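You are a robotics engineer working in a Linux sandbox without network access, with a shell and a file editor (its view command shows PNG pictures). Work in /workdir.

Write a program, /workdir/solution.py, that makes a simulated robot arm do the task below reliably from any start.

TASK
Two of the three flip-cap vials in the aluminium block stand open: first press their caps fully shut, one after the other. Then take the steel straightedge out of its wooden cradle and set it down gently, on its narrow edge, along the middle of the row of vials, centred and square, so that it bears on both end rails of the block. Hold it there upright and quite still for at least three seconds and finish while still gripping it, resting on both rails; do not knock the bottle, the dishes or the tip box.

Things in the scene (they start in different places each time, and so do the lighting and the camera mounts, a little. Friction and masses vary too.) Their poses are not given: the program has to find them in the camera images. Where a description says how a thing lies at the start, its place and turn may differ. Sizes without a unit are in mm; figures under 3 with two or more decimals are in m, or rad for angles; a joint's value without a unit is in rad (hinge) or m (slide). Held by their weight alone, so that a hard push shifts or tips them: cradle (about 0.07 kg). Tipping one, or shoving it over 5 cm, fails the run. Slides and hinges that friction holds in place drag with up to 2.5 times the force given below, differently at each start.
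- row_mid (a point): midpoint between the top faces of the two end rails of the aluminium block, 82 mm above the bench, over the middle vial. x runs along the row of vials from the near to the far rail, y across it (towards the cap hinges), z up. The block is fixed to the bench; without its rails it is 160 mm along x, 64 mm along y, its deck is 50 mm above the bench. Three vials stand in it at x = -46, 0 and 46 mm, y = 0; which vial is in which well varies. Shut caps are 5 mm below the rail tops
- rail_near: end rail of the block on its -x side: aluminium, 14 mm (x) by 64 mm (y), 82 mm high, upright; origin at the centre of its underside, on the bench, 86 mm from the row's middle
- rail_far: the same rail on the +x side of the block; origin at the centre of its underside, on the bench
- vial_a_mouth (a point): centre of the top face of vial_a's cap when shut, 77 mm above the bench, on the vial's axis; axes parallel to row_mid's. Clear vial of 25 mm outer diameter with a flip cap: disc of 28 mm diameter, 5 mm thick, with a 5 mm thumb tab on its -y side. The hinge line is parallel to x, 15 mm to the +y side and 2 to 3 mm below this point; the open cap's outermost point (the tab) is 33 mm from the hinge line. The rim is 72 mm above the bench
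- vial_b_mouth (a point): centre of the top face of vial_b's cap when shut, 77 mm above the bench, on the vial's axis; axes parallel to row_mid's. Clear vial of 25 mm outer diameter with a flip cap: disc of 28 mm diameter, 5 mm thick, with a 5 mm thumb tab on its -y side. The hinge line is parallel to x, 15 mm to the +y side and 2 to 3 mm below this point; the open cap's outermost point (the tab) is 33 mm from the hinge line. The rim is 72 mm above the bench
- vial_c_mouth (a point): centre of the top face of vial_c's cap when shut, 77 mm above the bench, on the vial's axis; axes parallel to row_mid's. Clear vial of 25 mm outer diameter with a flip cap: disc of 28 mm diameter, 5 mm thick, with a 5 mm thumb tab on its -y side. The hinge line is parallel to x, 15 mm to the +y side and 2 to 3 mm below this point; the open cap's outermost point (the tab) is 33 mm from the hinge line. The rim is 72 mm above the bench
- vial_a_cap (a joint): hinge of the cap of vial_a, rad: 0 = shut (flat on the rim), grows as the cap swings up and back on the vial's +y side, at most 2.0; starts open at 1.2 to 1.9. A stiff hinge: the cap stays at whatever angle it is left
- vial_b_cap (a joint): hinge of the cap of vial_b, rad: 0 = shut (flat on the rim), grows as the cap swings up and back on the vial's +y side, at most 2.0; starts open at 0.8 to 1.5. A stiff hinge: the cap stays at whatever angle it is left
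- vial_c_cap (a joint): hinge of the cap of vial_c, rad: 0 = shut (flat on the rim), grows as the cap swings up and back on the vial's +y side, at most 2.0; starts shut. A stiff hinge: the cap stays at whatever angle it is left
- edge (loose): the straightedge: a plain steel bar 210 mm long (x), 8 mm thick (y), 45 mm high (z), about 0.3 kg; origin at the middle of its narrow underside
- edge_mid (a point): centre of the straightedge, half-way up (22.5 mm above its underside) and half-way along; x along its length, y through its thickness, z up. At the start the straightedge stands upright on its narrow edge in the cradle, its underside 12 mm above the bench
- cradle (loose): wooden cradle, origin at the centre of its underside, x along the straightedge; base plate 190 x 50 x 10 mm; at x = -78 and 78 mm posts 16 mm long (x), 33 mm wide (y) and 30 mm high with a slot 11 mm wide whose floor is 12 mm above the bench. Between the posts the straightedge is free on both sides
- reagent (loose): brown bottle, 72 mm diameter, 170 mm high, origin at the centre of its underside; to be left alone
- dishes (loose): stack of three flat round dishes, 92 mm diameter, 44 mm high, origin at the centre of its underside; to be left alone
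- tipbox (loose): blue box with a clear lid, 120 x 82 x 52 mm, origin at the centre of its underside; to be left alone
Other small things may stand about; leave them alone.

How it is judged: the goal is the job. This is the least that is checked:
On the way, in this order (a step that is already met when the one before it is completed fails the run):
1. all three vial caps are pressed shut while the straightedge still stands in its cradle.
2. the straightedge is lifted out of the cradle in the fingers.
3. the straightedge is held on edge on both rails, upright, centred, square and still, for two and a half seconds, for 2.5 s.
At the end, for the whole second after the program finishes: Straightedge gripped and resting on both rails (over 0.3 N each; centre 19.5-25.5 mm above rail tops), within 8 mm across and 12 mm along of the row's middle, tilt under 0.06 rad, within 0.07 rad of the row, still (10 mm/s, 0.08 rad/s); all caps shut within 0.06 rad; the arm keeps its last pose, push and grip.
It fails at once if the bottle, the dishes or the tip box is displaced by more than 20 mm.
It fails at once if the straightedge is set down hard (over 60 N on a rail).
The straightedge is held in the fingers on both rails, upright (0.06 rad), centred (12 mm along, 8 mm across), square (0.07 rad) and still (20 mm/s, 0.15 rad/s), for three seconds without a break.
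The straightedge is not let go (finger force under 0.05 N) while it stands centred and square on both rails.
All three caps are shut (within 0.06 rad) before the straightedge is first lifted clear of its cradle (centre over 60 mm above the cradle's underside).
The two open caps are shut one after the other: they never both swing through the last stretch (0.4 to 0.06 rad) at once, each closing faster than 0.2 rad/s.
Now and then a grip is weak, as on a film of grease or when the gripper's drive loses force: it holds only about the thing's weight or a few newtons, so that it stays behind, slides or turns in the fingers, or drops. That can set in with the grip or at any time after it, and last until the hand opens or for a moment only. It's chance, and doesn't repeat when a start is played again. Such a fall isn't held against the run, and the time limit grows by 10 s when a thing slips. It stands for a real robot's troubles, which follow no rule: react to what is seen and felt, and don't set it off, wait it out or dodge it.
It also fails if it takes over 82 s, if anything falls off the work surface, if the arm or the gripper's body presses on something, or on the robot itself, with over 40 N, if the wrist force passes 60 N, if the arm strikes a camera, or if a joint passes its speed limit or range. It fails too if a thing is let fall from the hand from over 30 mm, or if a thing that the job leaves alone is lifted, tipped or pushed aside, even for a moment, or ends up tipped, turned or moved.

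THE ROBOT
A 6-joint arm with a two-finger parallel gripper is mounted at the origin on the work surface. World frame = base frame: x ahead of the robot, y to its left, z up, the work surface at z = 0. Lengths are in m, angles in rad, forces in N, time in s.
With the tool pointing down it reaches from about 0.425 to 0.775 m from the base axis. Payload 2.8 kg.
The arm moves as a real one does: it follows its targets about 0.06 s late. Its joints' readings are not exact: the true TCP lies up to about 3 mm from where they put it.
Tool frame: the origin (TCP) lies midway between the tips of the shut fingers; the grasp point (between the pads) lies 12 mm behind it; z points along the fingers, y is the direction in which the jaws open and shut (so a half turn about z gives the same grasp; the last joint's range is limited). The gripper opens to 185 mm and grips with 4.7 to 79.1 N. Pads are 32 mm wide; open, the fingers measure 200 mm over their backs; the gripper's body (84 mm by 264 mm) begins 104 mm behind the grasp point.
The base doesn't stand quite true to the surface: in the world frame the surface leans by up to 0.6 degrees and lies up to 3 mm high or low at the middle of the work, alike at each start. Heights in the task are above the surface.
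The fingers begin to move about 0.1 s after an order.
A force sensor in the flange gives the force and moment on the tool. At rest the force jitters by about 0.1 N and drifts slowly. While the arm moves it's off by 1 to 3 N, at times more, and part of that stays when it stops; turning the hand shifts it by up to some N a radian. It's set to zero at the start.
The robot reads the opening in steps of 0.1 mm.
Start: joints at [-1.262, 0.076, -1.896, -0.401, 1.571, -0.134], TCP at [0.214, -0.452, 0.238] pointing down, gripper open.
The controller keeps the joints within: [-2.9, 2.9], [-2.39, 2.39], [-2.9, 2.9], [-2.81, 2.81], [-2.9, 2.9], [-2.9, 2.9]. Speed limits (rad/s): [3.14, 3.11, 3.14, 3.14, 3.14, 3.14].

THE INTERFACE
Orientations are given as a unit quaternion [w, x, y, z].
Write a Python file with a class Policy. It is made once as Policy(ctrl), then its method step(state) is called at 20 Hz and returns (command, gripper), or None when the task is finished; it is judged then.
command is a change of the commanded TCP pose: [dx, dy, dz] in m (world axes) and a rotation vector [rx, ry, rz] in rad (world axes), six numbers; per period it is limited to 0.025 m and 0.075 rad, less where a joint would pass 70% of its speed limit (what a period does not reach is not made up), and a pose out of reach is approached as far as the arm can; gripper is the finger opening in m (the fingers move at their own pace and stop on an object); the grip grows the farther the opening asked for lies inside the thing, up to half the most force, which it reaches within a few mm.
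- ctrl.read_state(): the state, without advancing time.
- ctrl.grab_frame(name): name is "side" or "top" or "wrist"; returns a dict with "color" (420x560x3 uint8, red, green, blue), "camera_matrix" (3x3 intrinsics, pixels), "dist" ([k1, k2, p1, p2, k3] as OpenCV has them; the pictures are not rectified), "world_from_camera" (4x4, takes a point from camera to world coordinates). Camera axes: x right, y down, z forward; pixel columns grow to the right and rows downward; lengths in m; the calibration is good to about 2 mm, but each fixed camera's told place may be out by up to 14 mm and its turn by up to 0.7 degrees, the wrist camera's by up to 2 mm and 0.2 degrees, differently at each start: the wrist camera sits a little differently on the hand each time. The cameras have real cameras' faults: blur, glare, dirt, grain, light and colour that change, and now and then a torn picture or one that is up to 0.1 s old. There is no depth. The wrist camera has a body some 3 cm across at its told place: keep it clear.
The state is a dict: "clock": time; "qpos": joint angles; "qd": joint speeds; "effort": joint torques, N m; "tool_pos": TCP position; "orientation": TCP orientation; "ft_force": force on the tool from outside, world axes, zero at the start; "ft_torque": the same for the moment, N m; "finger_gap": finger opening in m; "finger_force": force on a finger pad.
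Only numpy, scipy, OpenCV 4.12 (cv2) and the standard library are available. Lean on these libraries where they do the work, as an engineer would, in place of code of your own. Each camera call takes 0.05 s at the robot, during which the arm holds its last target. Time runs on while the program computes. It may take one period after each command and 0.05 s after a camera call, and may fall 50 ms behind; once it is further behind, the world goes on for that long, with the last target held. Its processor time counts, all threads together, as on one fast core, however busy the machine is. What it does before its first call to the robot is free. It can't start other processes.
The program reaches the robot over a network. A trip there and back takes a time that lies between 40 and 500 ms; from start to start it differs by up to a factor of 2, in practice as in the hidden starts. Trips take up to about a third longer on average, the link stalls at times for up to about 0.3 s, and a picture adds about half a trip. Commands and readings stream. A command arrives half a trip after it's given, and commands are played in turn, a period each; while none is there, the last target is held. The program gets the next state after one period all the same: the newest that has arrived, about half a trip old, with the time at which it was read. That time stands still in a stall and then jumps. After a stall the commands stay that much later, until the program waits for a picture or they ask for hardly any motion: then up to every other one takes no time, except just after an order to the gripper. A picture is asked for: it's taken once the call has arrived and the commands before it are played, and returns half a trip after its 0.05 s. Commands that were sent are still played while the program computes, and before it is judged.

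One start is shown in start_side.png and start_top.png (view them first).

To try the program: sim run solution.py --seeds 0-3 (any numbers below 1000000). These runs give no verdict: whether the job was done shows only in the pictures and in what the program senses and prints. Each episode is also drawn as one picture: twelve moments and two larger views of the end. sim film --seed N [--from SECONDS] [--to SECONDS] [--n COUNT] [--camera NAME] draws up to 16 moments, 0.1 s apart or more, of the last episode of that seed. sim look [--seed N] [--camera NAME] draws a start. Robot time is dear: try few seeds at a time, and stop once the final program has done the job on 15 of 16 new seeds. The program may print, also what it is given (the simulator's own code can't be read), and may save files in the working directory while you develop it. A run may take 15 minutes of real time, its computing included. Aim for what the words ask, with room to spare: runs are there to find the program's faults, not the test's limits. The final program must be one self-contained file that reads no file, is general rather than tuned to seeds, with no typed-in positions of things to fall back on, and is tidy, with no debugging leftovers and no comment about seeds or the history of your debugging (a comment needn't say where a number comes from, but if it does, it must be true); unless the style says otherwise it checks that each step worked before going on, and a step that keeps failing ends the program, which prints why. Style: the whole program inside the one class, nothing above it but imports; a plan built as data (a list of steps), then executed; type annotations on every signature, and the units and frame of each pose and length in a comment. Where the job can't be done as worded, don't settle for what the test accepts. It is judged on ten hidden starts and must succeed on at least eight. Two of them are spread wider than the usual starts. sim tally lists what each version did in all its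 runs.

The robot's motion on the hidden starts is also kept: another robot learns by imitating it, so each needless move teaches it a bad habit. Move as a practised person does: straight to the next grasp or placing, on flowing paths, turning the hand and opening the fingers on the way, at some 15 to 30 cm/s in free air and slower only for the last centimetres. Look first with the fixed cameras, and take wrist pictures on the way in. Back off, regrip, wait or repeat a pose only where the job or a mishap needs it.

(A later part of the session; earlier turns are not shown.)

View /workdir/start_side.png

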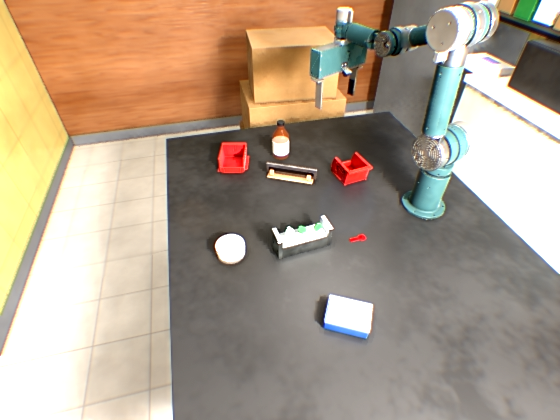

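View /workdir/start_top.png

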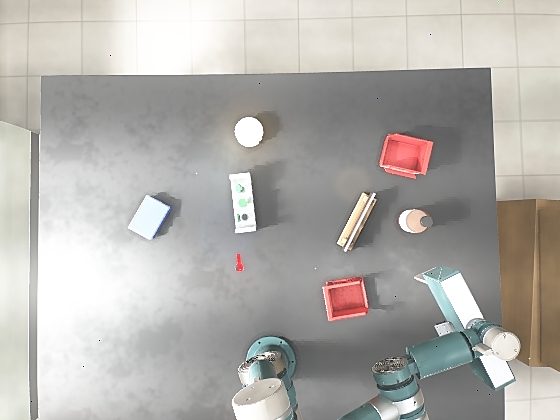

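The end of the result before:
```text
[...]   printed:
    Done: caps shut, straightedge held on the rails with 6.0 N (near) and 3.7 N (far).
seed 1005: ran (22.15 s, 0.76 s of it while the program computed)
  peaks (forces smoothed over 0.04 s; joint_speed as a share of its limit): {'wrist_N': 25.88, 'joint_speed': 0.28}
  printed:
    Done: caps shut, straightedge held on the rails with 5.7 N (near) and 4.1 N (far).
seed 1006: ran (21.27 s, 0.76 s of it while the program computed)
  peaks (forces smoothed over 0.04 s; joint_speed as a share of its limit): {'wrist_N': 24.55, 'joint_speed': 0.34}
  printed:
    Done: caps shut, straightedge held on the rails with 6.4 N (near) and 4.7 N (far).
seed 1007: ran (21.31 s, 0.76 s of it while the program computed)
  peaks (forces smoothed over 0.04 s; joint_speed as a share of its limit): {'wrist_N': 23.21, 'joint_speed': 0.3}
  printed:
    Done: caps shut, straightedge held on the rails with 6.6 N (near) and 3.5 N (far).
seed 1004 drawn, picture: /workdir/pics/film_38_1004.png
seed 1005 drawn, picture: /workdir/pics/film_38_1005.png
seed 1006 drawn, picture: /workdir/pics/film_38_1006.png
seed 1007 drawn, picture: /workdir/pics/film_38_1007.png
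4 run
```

```bash
cd /workdir; cat > ends.py <<'E'
import sys,glob,cv2,numpy as np,os,subprocess,re
S=sys.argv[1:];T=dict(re.findall(r'seed (\d+): ran \(([\d.]+)',open('final.txt').read()));im=[];rows=[]
for s in S:
    a=cv2.imread(max(glob.glob(f'pics/film_*_{s}.png'),key=os.path.getmtime));b=np.hstack([a[675:1060,200:420],a[745:1130,740:1070]]);cv2.putText(b,s,(5,20),0,.6,(0,255,255),2);im.append(b)
    t=float(T[s]);p=subprocess.run(f'sim film --seed {s} --from 8.6 --to 11.6 --n 16 --camera wrist',shell=True,capture_output=True,text=True).stdout.split()[-1]
    f=cv2.imread(p);tiles=[f[i*225:(i+1)*225,j*300:(j+1)*300] for i in range(4) for j in range(4)]
    def sc(x):
        x=x[:175].astype(int);m=np.uint8((x[...,1]-x[...,2]>25)&(x[...,1]-x[...,0]>20));a=sorted(cv2.connectedComponentsWithStats(m)[2][1:,4]);return a[-3] if len(a)>2 else 0
    r=cv2.resize(max(tiles,key=sc)[:185,12:287],None,fx=2,fy=2,interpolation=cv2.INTER_CUBIC);rows.append(r)
cv2.imwrite('a.png',np.vstack([np.hstack(im[:4]),np.hstack(im[4:])]));cv2.imwrite('b.png',np.vstack([np.hstack(rows[:4]),np.hstack(rows[4:])]))
E
python3 ends.py $(seq 1000 1007)
```

View /workdir/a.png

View /workdir/b.png

```text
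Traceback (most recent call last):
  File "/workdir/ends.py", line 4, in <module>
    a=cv2.imread(max(glob.glob(f'pics/film_*_{s}.png'),key=os.path.getmtime));b=np.hstack([a[675:1060,200:420],a[745:1130,740:1070]]);cv2.putText(b,s,(5,20),0,.6,(0,255,255),2);im.append(b)
                                                                                ~~~~~~~~~^^^^^^^^^^^^^^^^^^^^^^^^^^^^^^^^^^^^^^^^^^^^
ValueError: all the input array dimensions except for the concatenation axis must match exactly, but along dimension 0, the array at index 0 has size 385 and the array at index 1 has size 380
```

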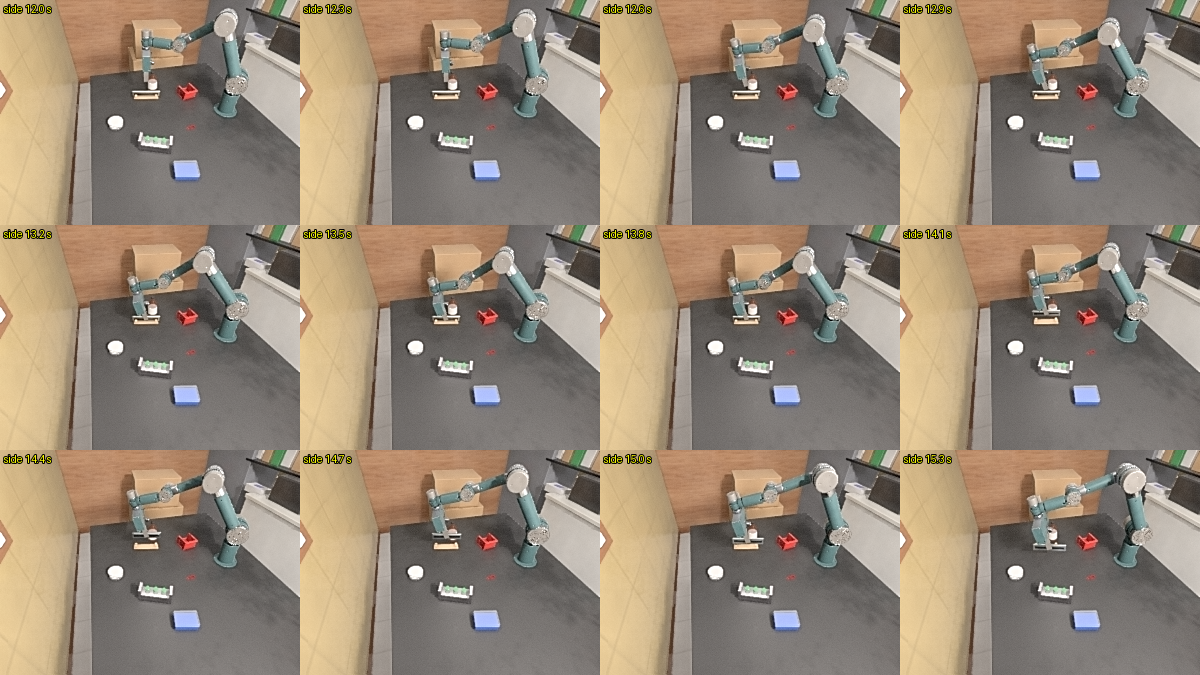

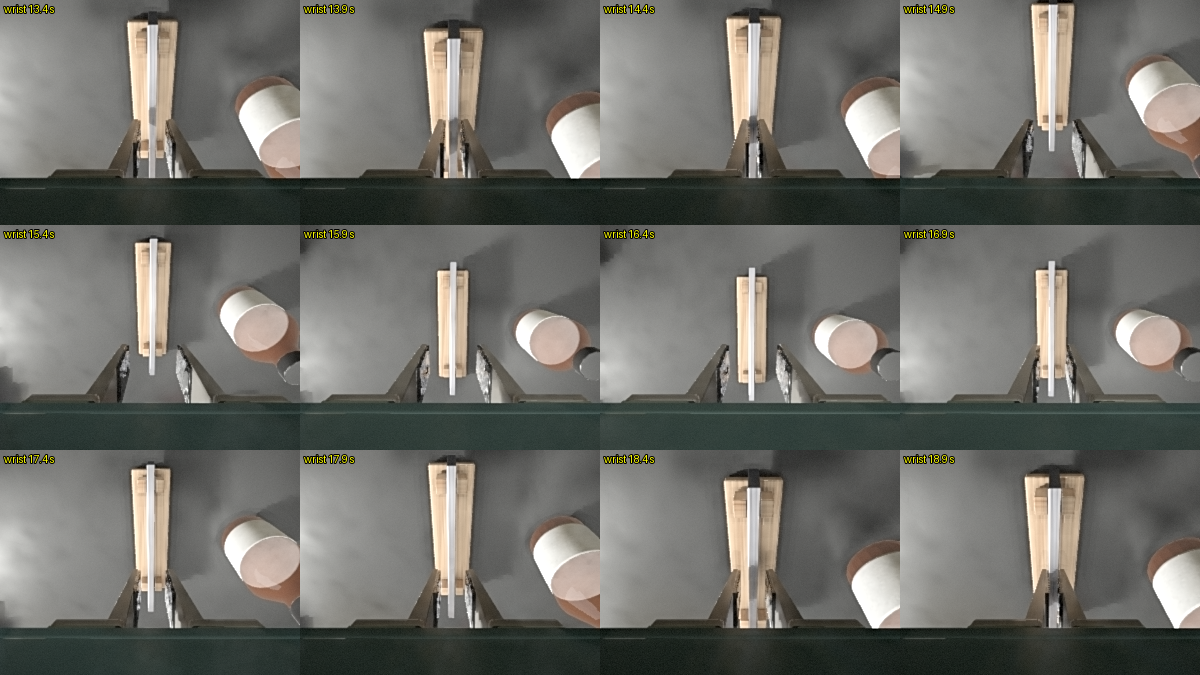

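```bash
cd /workdir; sed -i 's/745:1130/740:1125/' ends.py; python3 ends.py $(seq 1000 1007)
```

View /workdir/a.png

View /workdir/b.png

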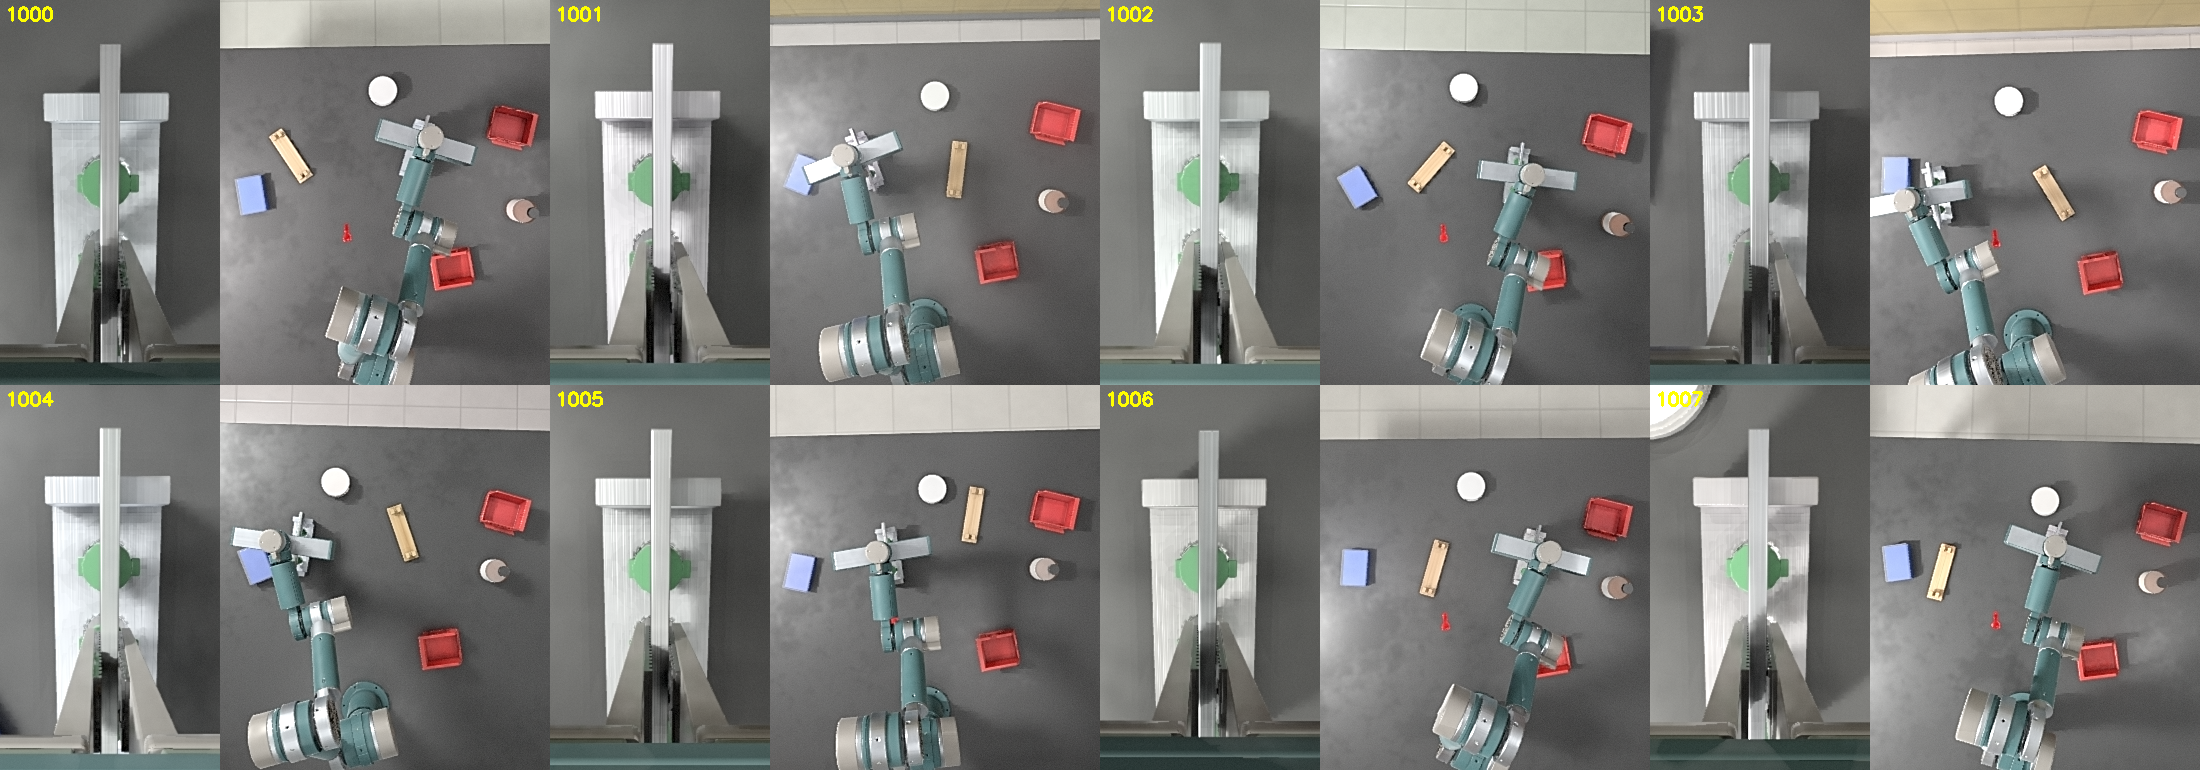

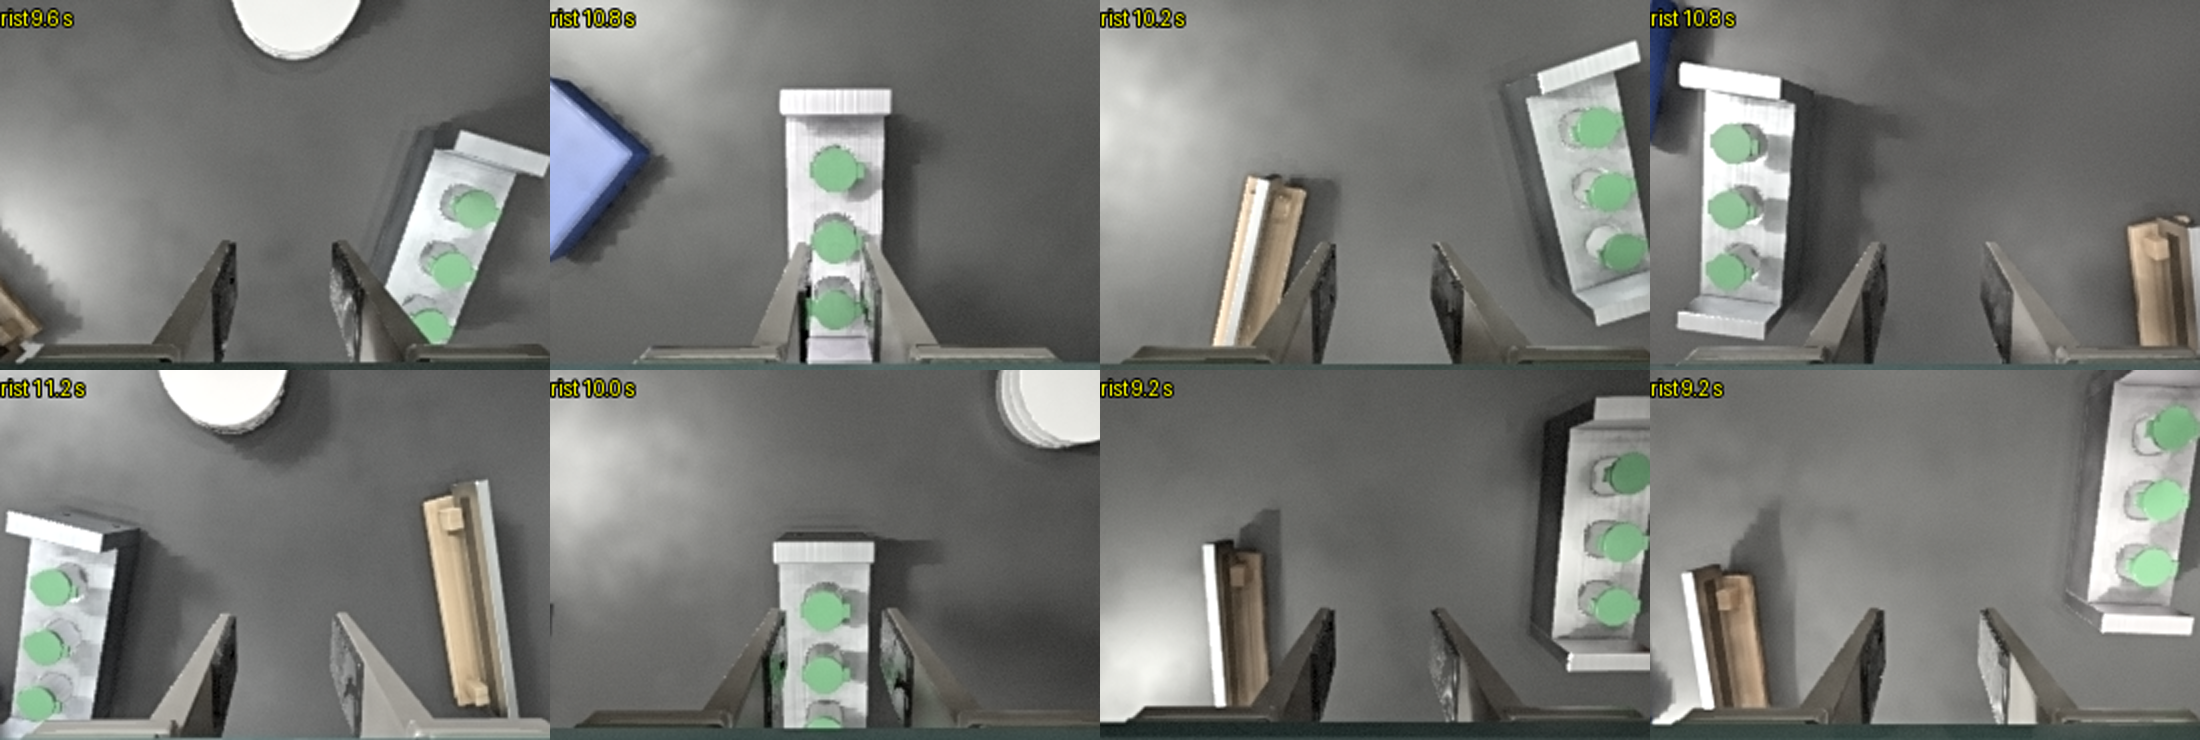

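```bash
cd /workdir; for s in 1008-1011 1012-1015; do sim run solution.py --seeds $s; done | tee -a final.txt | grep -v drawn; python3 ends.py $(seq 1008 1015); sim tally
```

View /workdir/a.png

View /workdir/b.png

```text
seed 1008: ran (23.93 s, 0.73 s of it while the program computed)
  peaks (forces smoothed over 0.04 s; joint_speed as a share of its limit): {'wrist_N': 21.27, 'joint_speed': 0.37}
  printed:
    Done: caps shut, straightedge held on the rails with 6.3 N (near) and 3.0 N (far).
seed 1009: ran (22.35 s, 0.72 s of it while the program computed)
  peaks (forces smoothed over 0.04 s; joint_speed as a share of its limit): {'wrist_N': 20.73, 'joint_speed': 0.33}
  printed:
    Done: caps shut, straightedge held on the rails with 5.9 N (near) and 4.6 N (far).
seed 1010: ran (22.12 s, 0.72 s of it while the program computed)
  peaks (forces smoothed over 0.04 s; joint_speed as a share of its limit): {'wrist_N': 17.21, 'joint_speed': 0.33}
  printed:
    Done: caps shut, straightedge held on the rails with 5.9 N (near) and 3.1 N (far).
seed 1011: ran (20.63 s, 0.72 s of it while the program computed)
  peaks (forces smoothed over 0.04 s; joint_speed as a share of its limit): {'wrist_N': 18.51, 'joint_speed': 0.26}
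  printed:
    Done: caps shut, straightedge held on the rails with 6.5 N (near) and 4.1 N (far).
4 run
seed 1012: ran (22.86 s, 0.71 s of it while the program computed)
  peaks (forces smoothed over 0.04 s; joint_speed as a share of its limit): {'wrist_N': 22.68, 'joint_speed': 0.4}
  printed:
    Done: caps shut, straightedge held on the rails with 6.7 N (near) and 3.8 N (far).
seed 1013: ran (23.2 s, 0.76 s of it while the program computed)
  peaks (forces smoothed over 0.04 s; joint_speed as a share of its limit): {'wrist_N': 21.63, 'joint_speed': 0.28}
  printed:
    Done: caps shut, straightedge held on the rails with 5.9 N (near) and 3.9 N (far).
seed 1014: ran (23.32 s, 0.72 s of it while the program computed)
  peaks (forces smoothed over 0.04 s; joint_speed as a share of its limit): {'wrist_N': 19.23, 'joint_speed': 0.26}
  printed:
    Done: caps shut, straightedge held on the rails with 6.5 N (near) and 3.5 N (far).
seed 1015: ran (21.22 s, 0.72 s of it while the program computed)
  peaks (forces smoothed over 0.04 s; joint_speed as a share of its limit): {'wrist_N': 24.18, 'joint_speed': 0.24}
  printed:
    Done: caps shut, straightedge held on the rails with 6.6 N (near) and 4.6 N (far).
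4 run
version 1, probe.py: 1 runs, on seeds 0; peak wrist force 0 N, highest fall 0 mm, largest shift of a thing to be left alone 0 mm
version 2, probe.py: 6 runs, on seeds 0-2,9,11,20; peak wrist force 60 N, highest fall 0 mm, largest shift of a thing to be left alone 31 mm
version 3, dev.py: 2 runs, on seeds 0-1; peak wrist force 43 N, highest fall 0 mm, largest shift of a thing to be left alone 2 mm
version 4, dev.py: 4 runs, on seeds 0-3; peak wrist force 28 N, highest fall 0 mm, largest shift of a thing to be left alone 2 mm
version 5, dev.py: 6 runs, on seeds 11,15,20,38,45,47; peak wrist force 30 N, highest fall 0 mm, largest shift of a thing to be left alone 3 mm
version 6, dev.py: 8 runs, on seeds 200-207; peak wrist force 37 N, highest fall 0 mm, largest shift of a thing to be left alone 2 mm
version 7, inject.py: 1 runs, on seeds 208; peak wrist force 40 N, highest fall 0 mm, largest shift of a thing to be left alone 2 mm
version 8, inject.py: 1 runs, on seeds 209; peak wrist force 19 N, highest fall 0 mm, largest shift of a thing to be left alone 0 mm
version 9, inject.py: 1 runs, on seeds 0; peak wrist force 22 N, highest fall 0 mm, largest shift of a thing to be left alone 1 mm
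version 10, solution.py as it stands: 16 runs, on seeds 1000-1015; peak wrist force 26 N, highest fall 0 mm, largest shift of a thing to be left alone 1 mm
```

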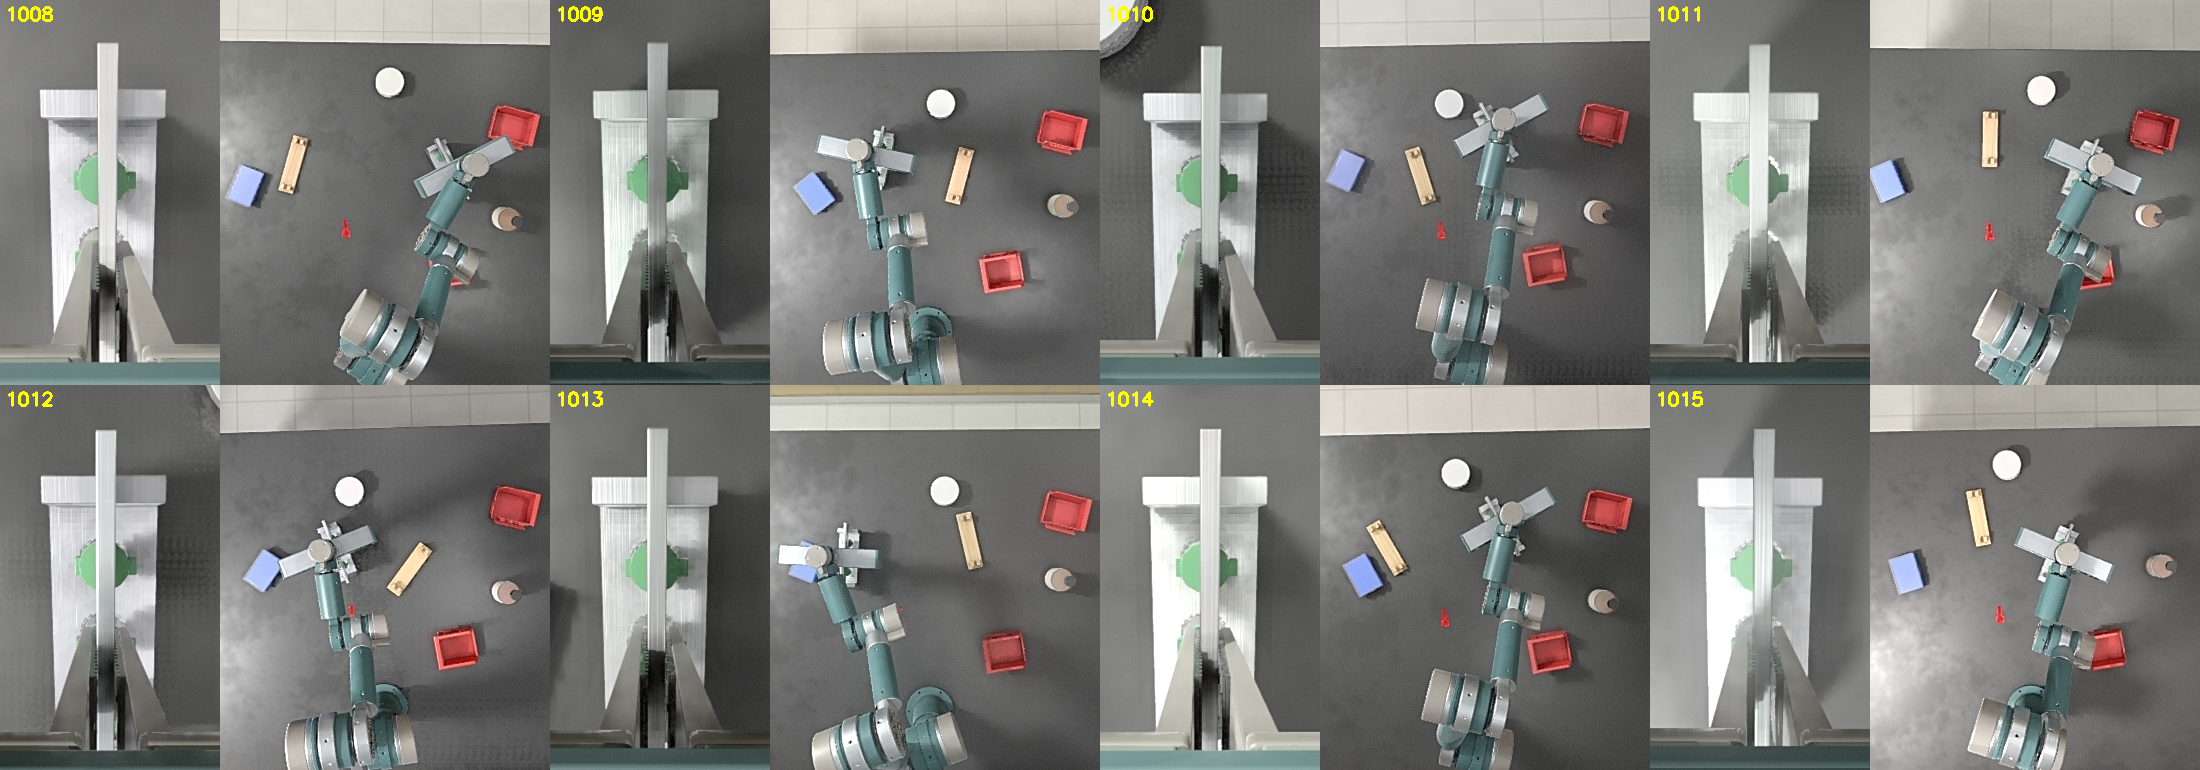

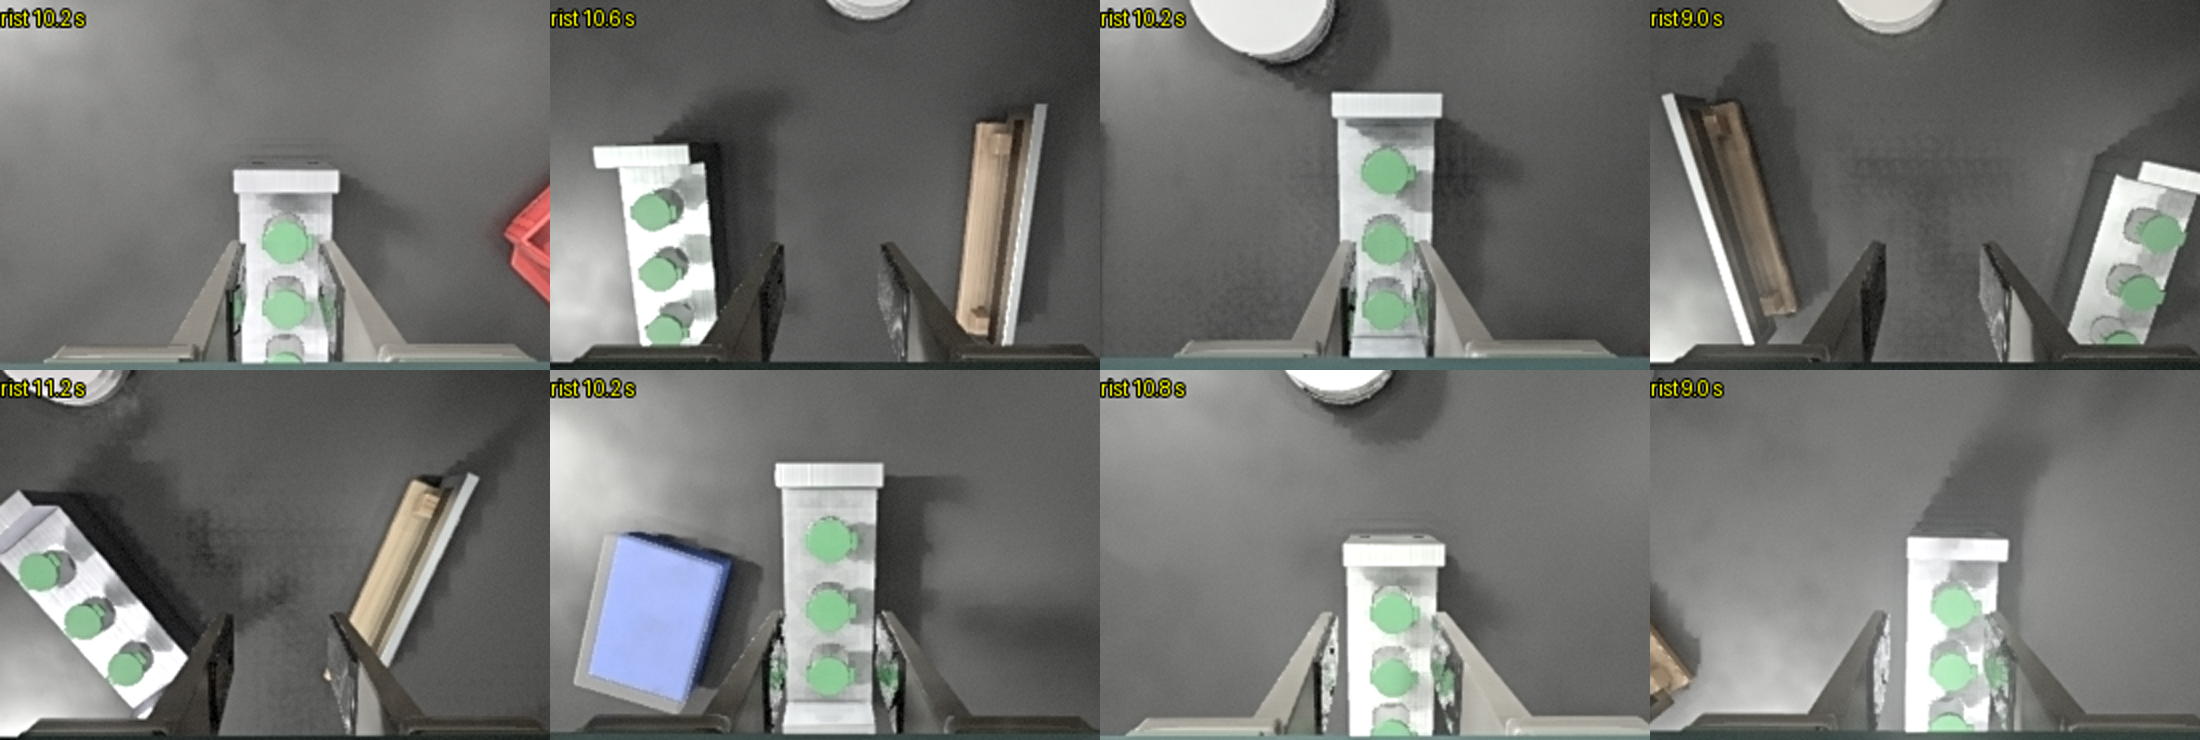

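```bash
cd /workdir; for s in 1014 1015; do p=$(sim film --seed $s --from 11.6 --to 11.7 --n 1 --camera top | awk '{print $2}'); cp $p t$s.png; p=$(sim film --seed $s --from 11.6 --to 11.7 --n 1 --camera side | awk '{print $2}'); cp $p s$s.png; done; python3 -c "
import cv2,numpy as np
r=[]
for s in (1014,1015):
    o=[]
    for c in 'st':
        a=cv2.imread(f'{c}{s}.png');h=a.shape[0];a=cv2.resize(a[:,:h*4//3],(2000,1500),interpolation=cv2.INTER_CUBIC);o.append(a[350:900,700:1450])
    r.append(np.hstack(o))
cv2.imwrite('m.png',np.vstack(r))"; grep -n -i -e seed -e debug -e 'open(' solution.py; grep -c '' solution.py
```

View /workdir/m.png

```text
547
```

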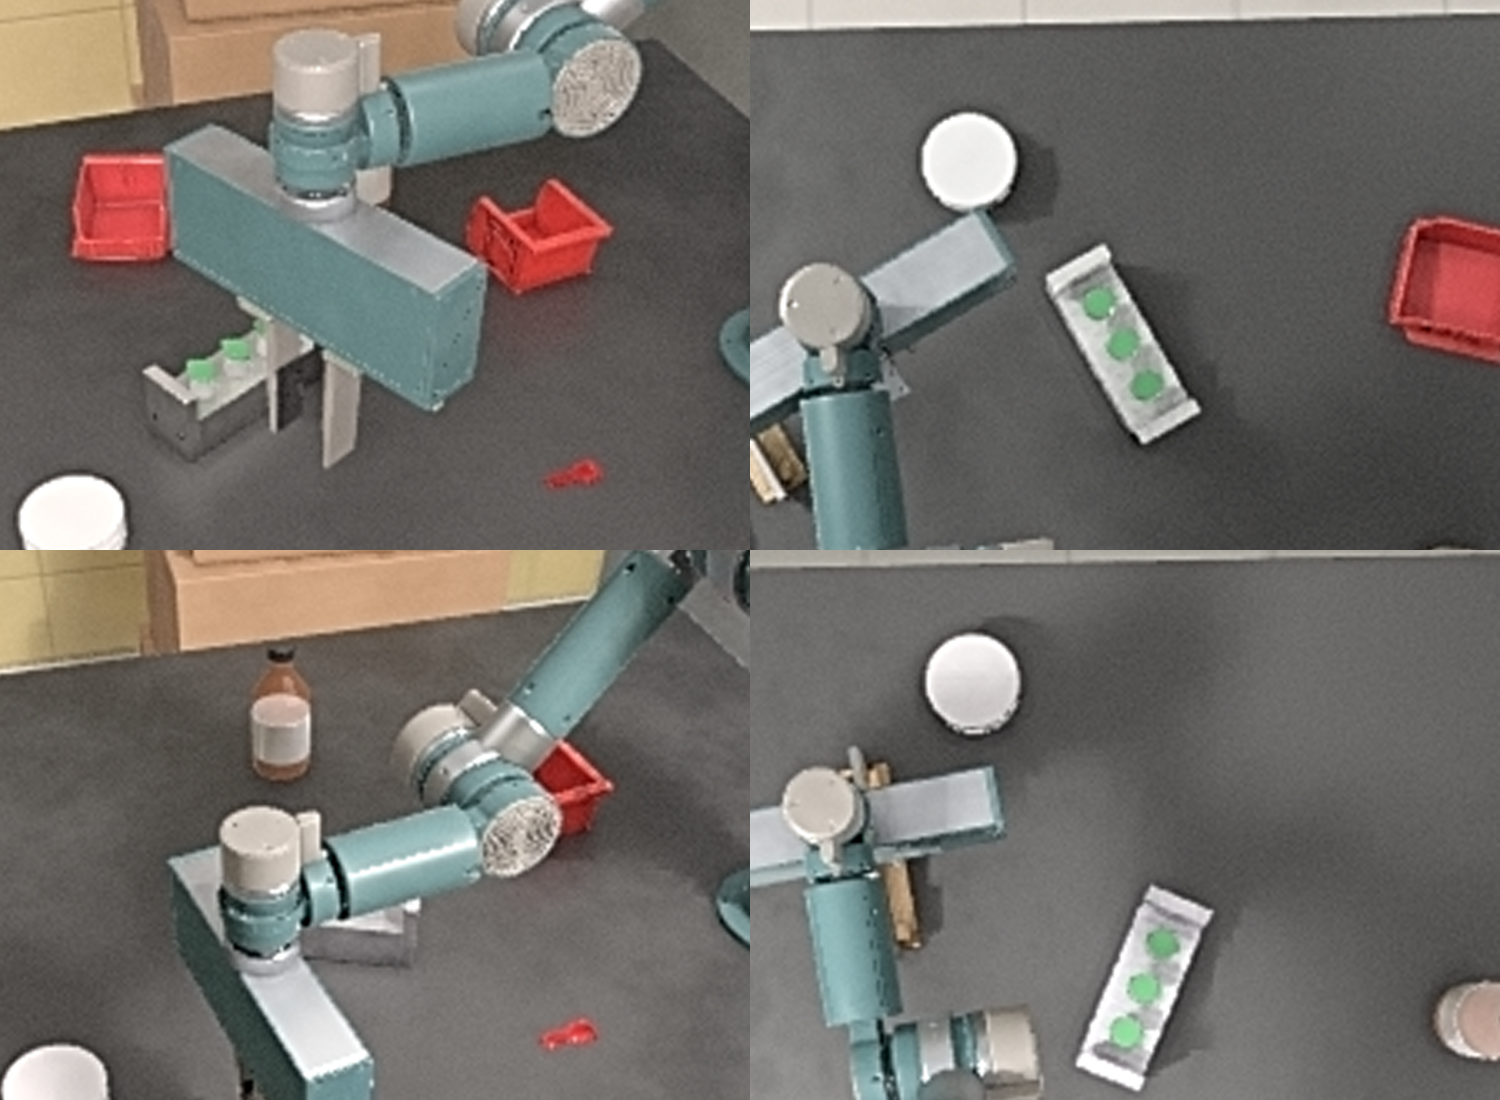

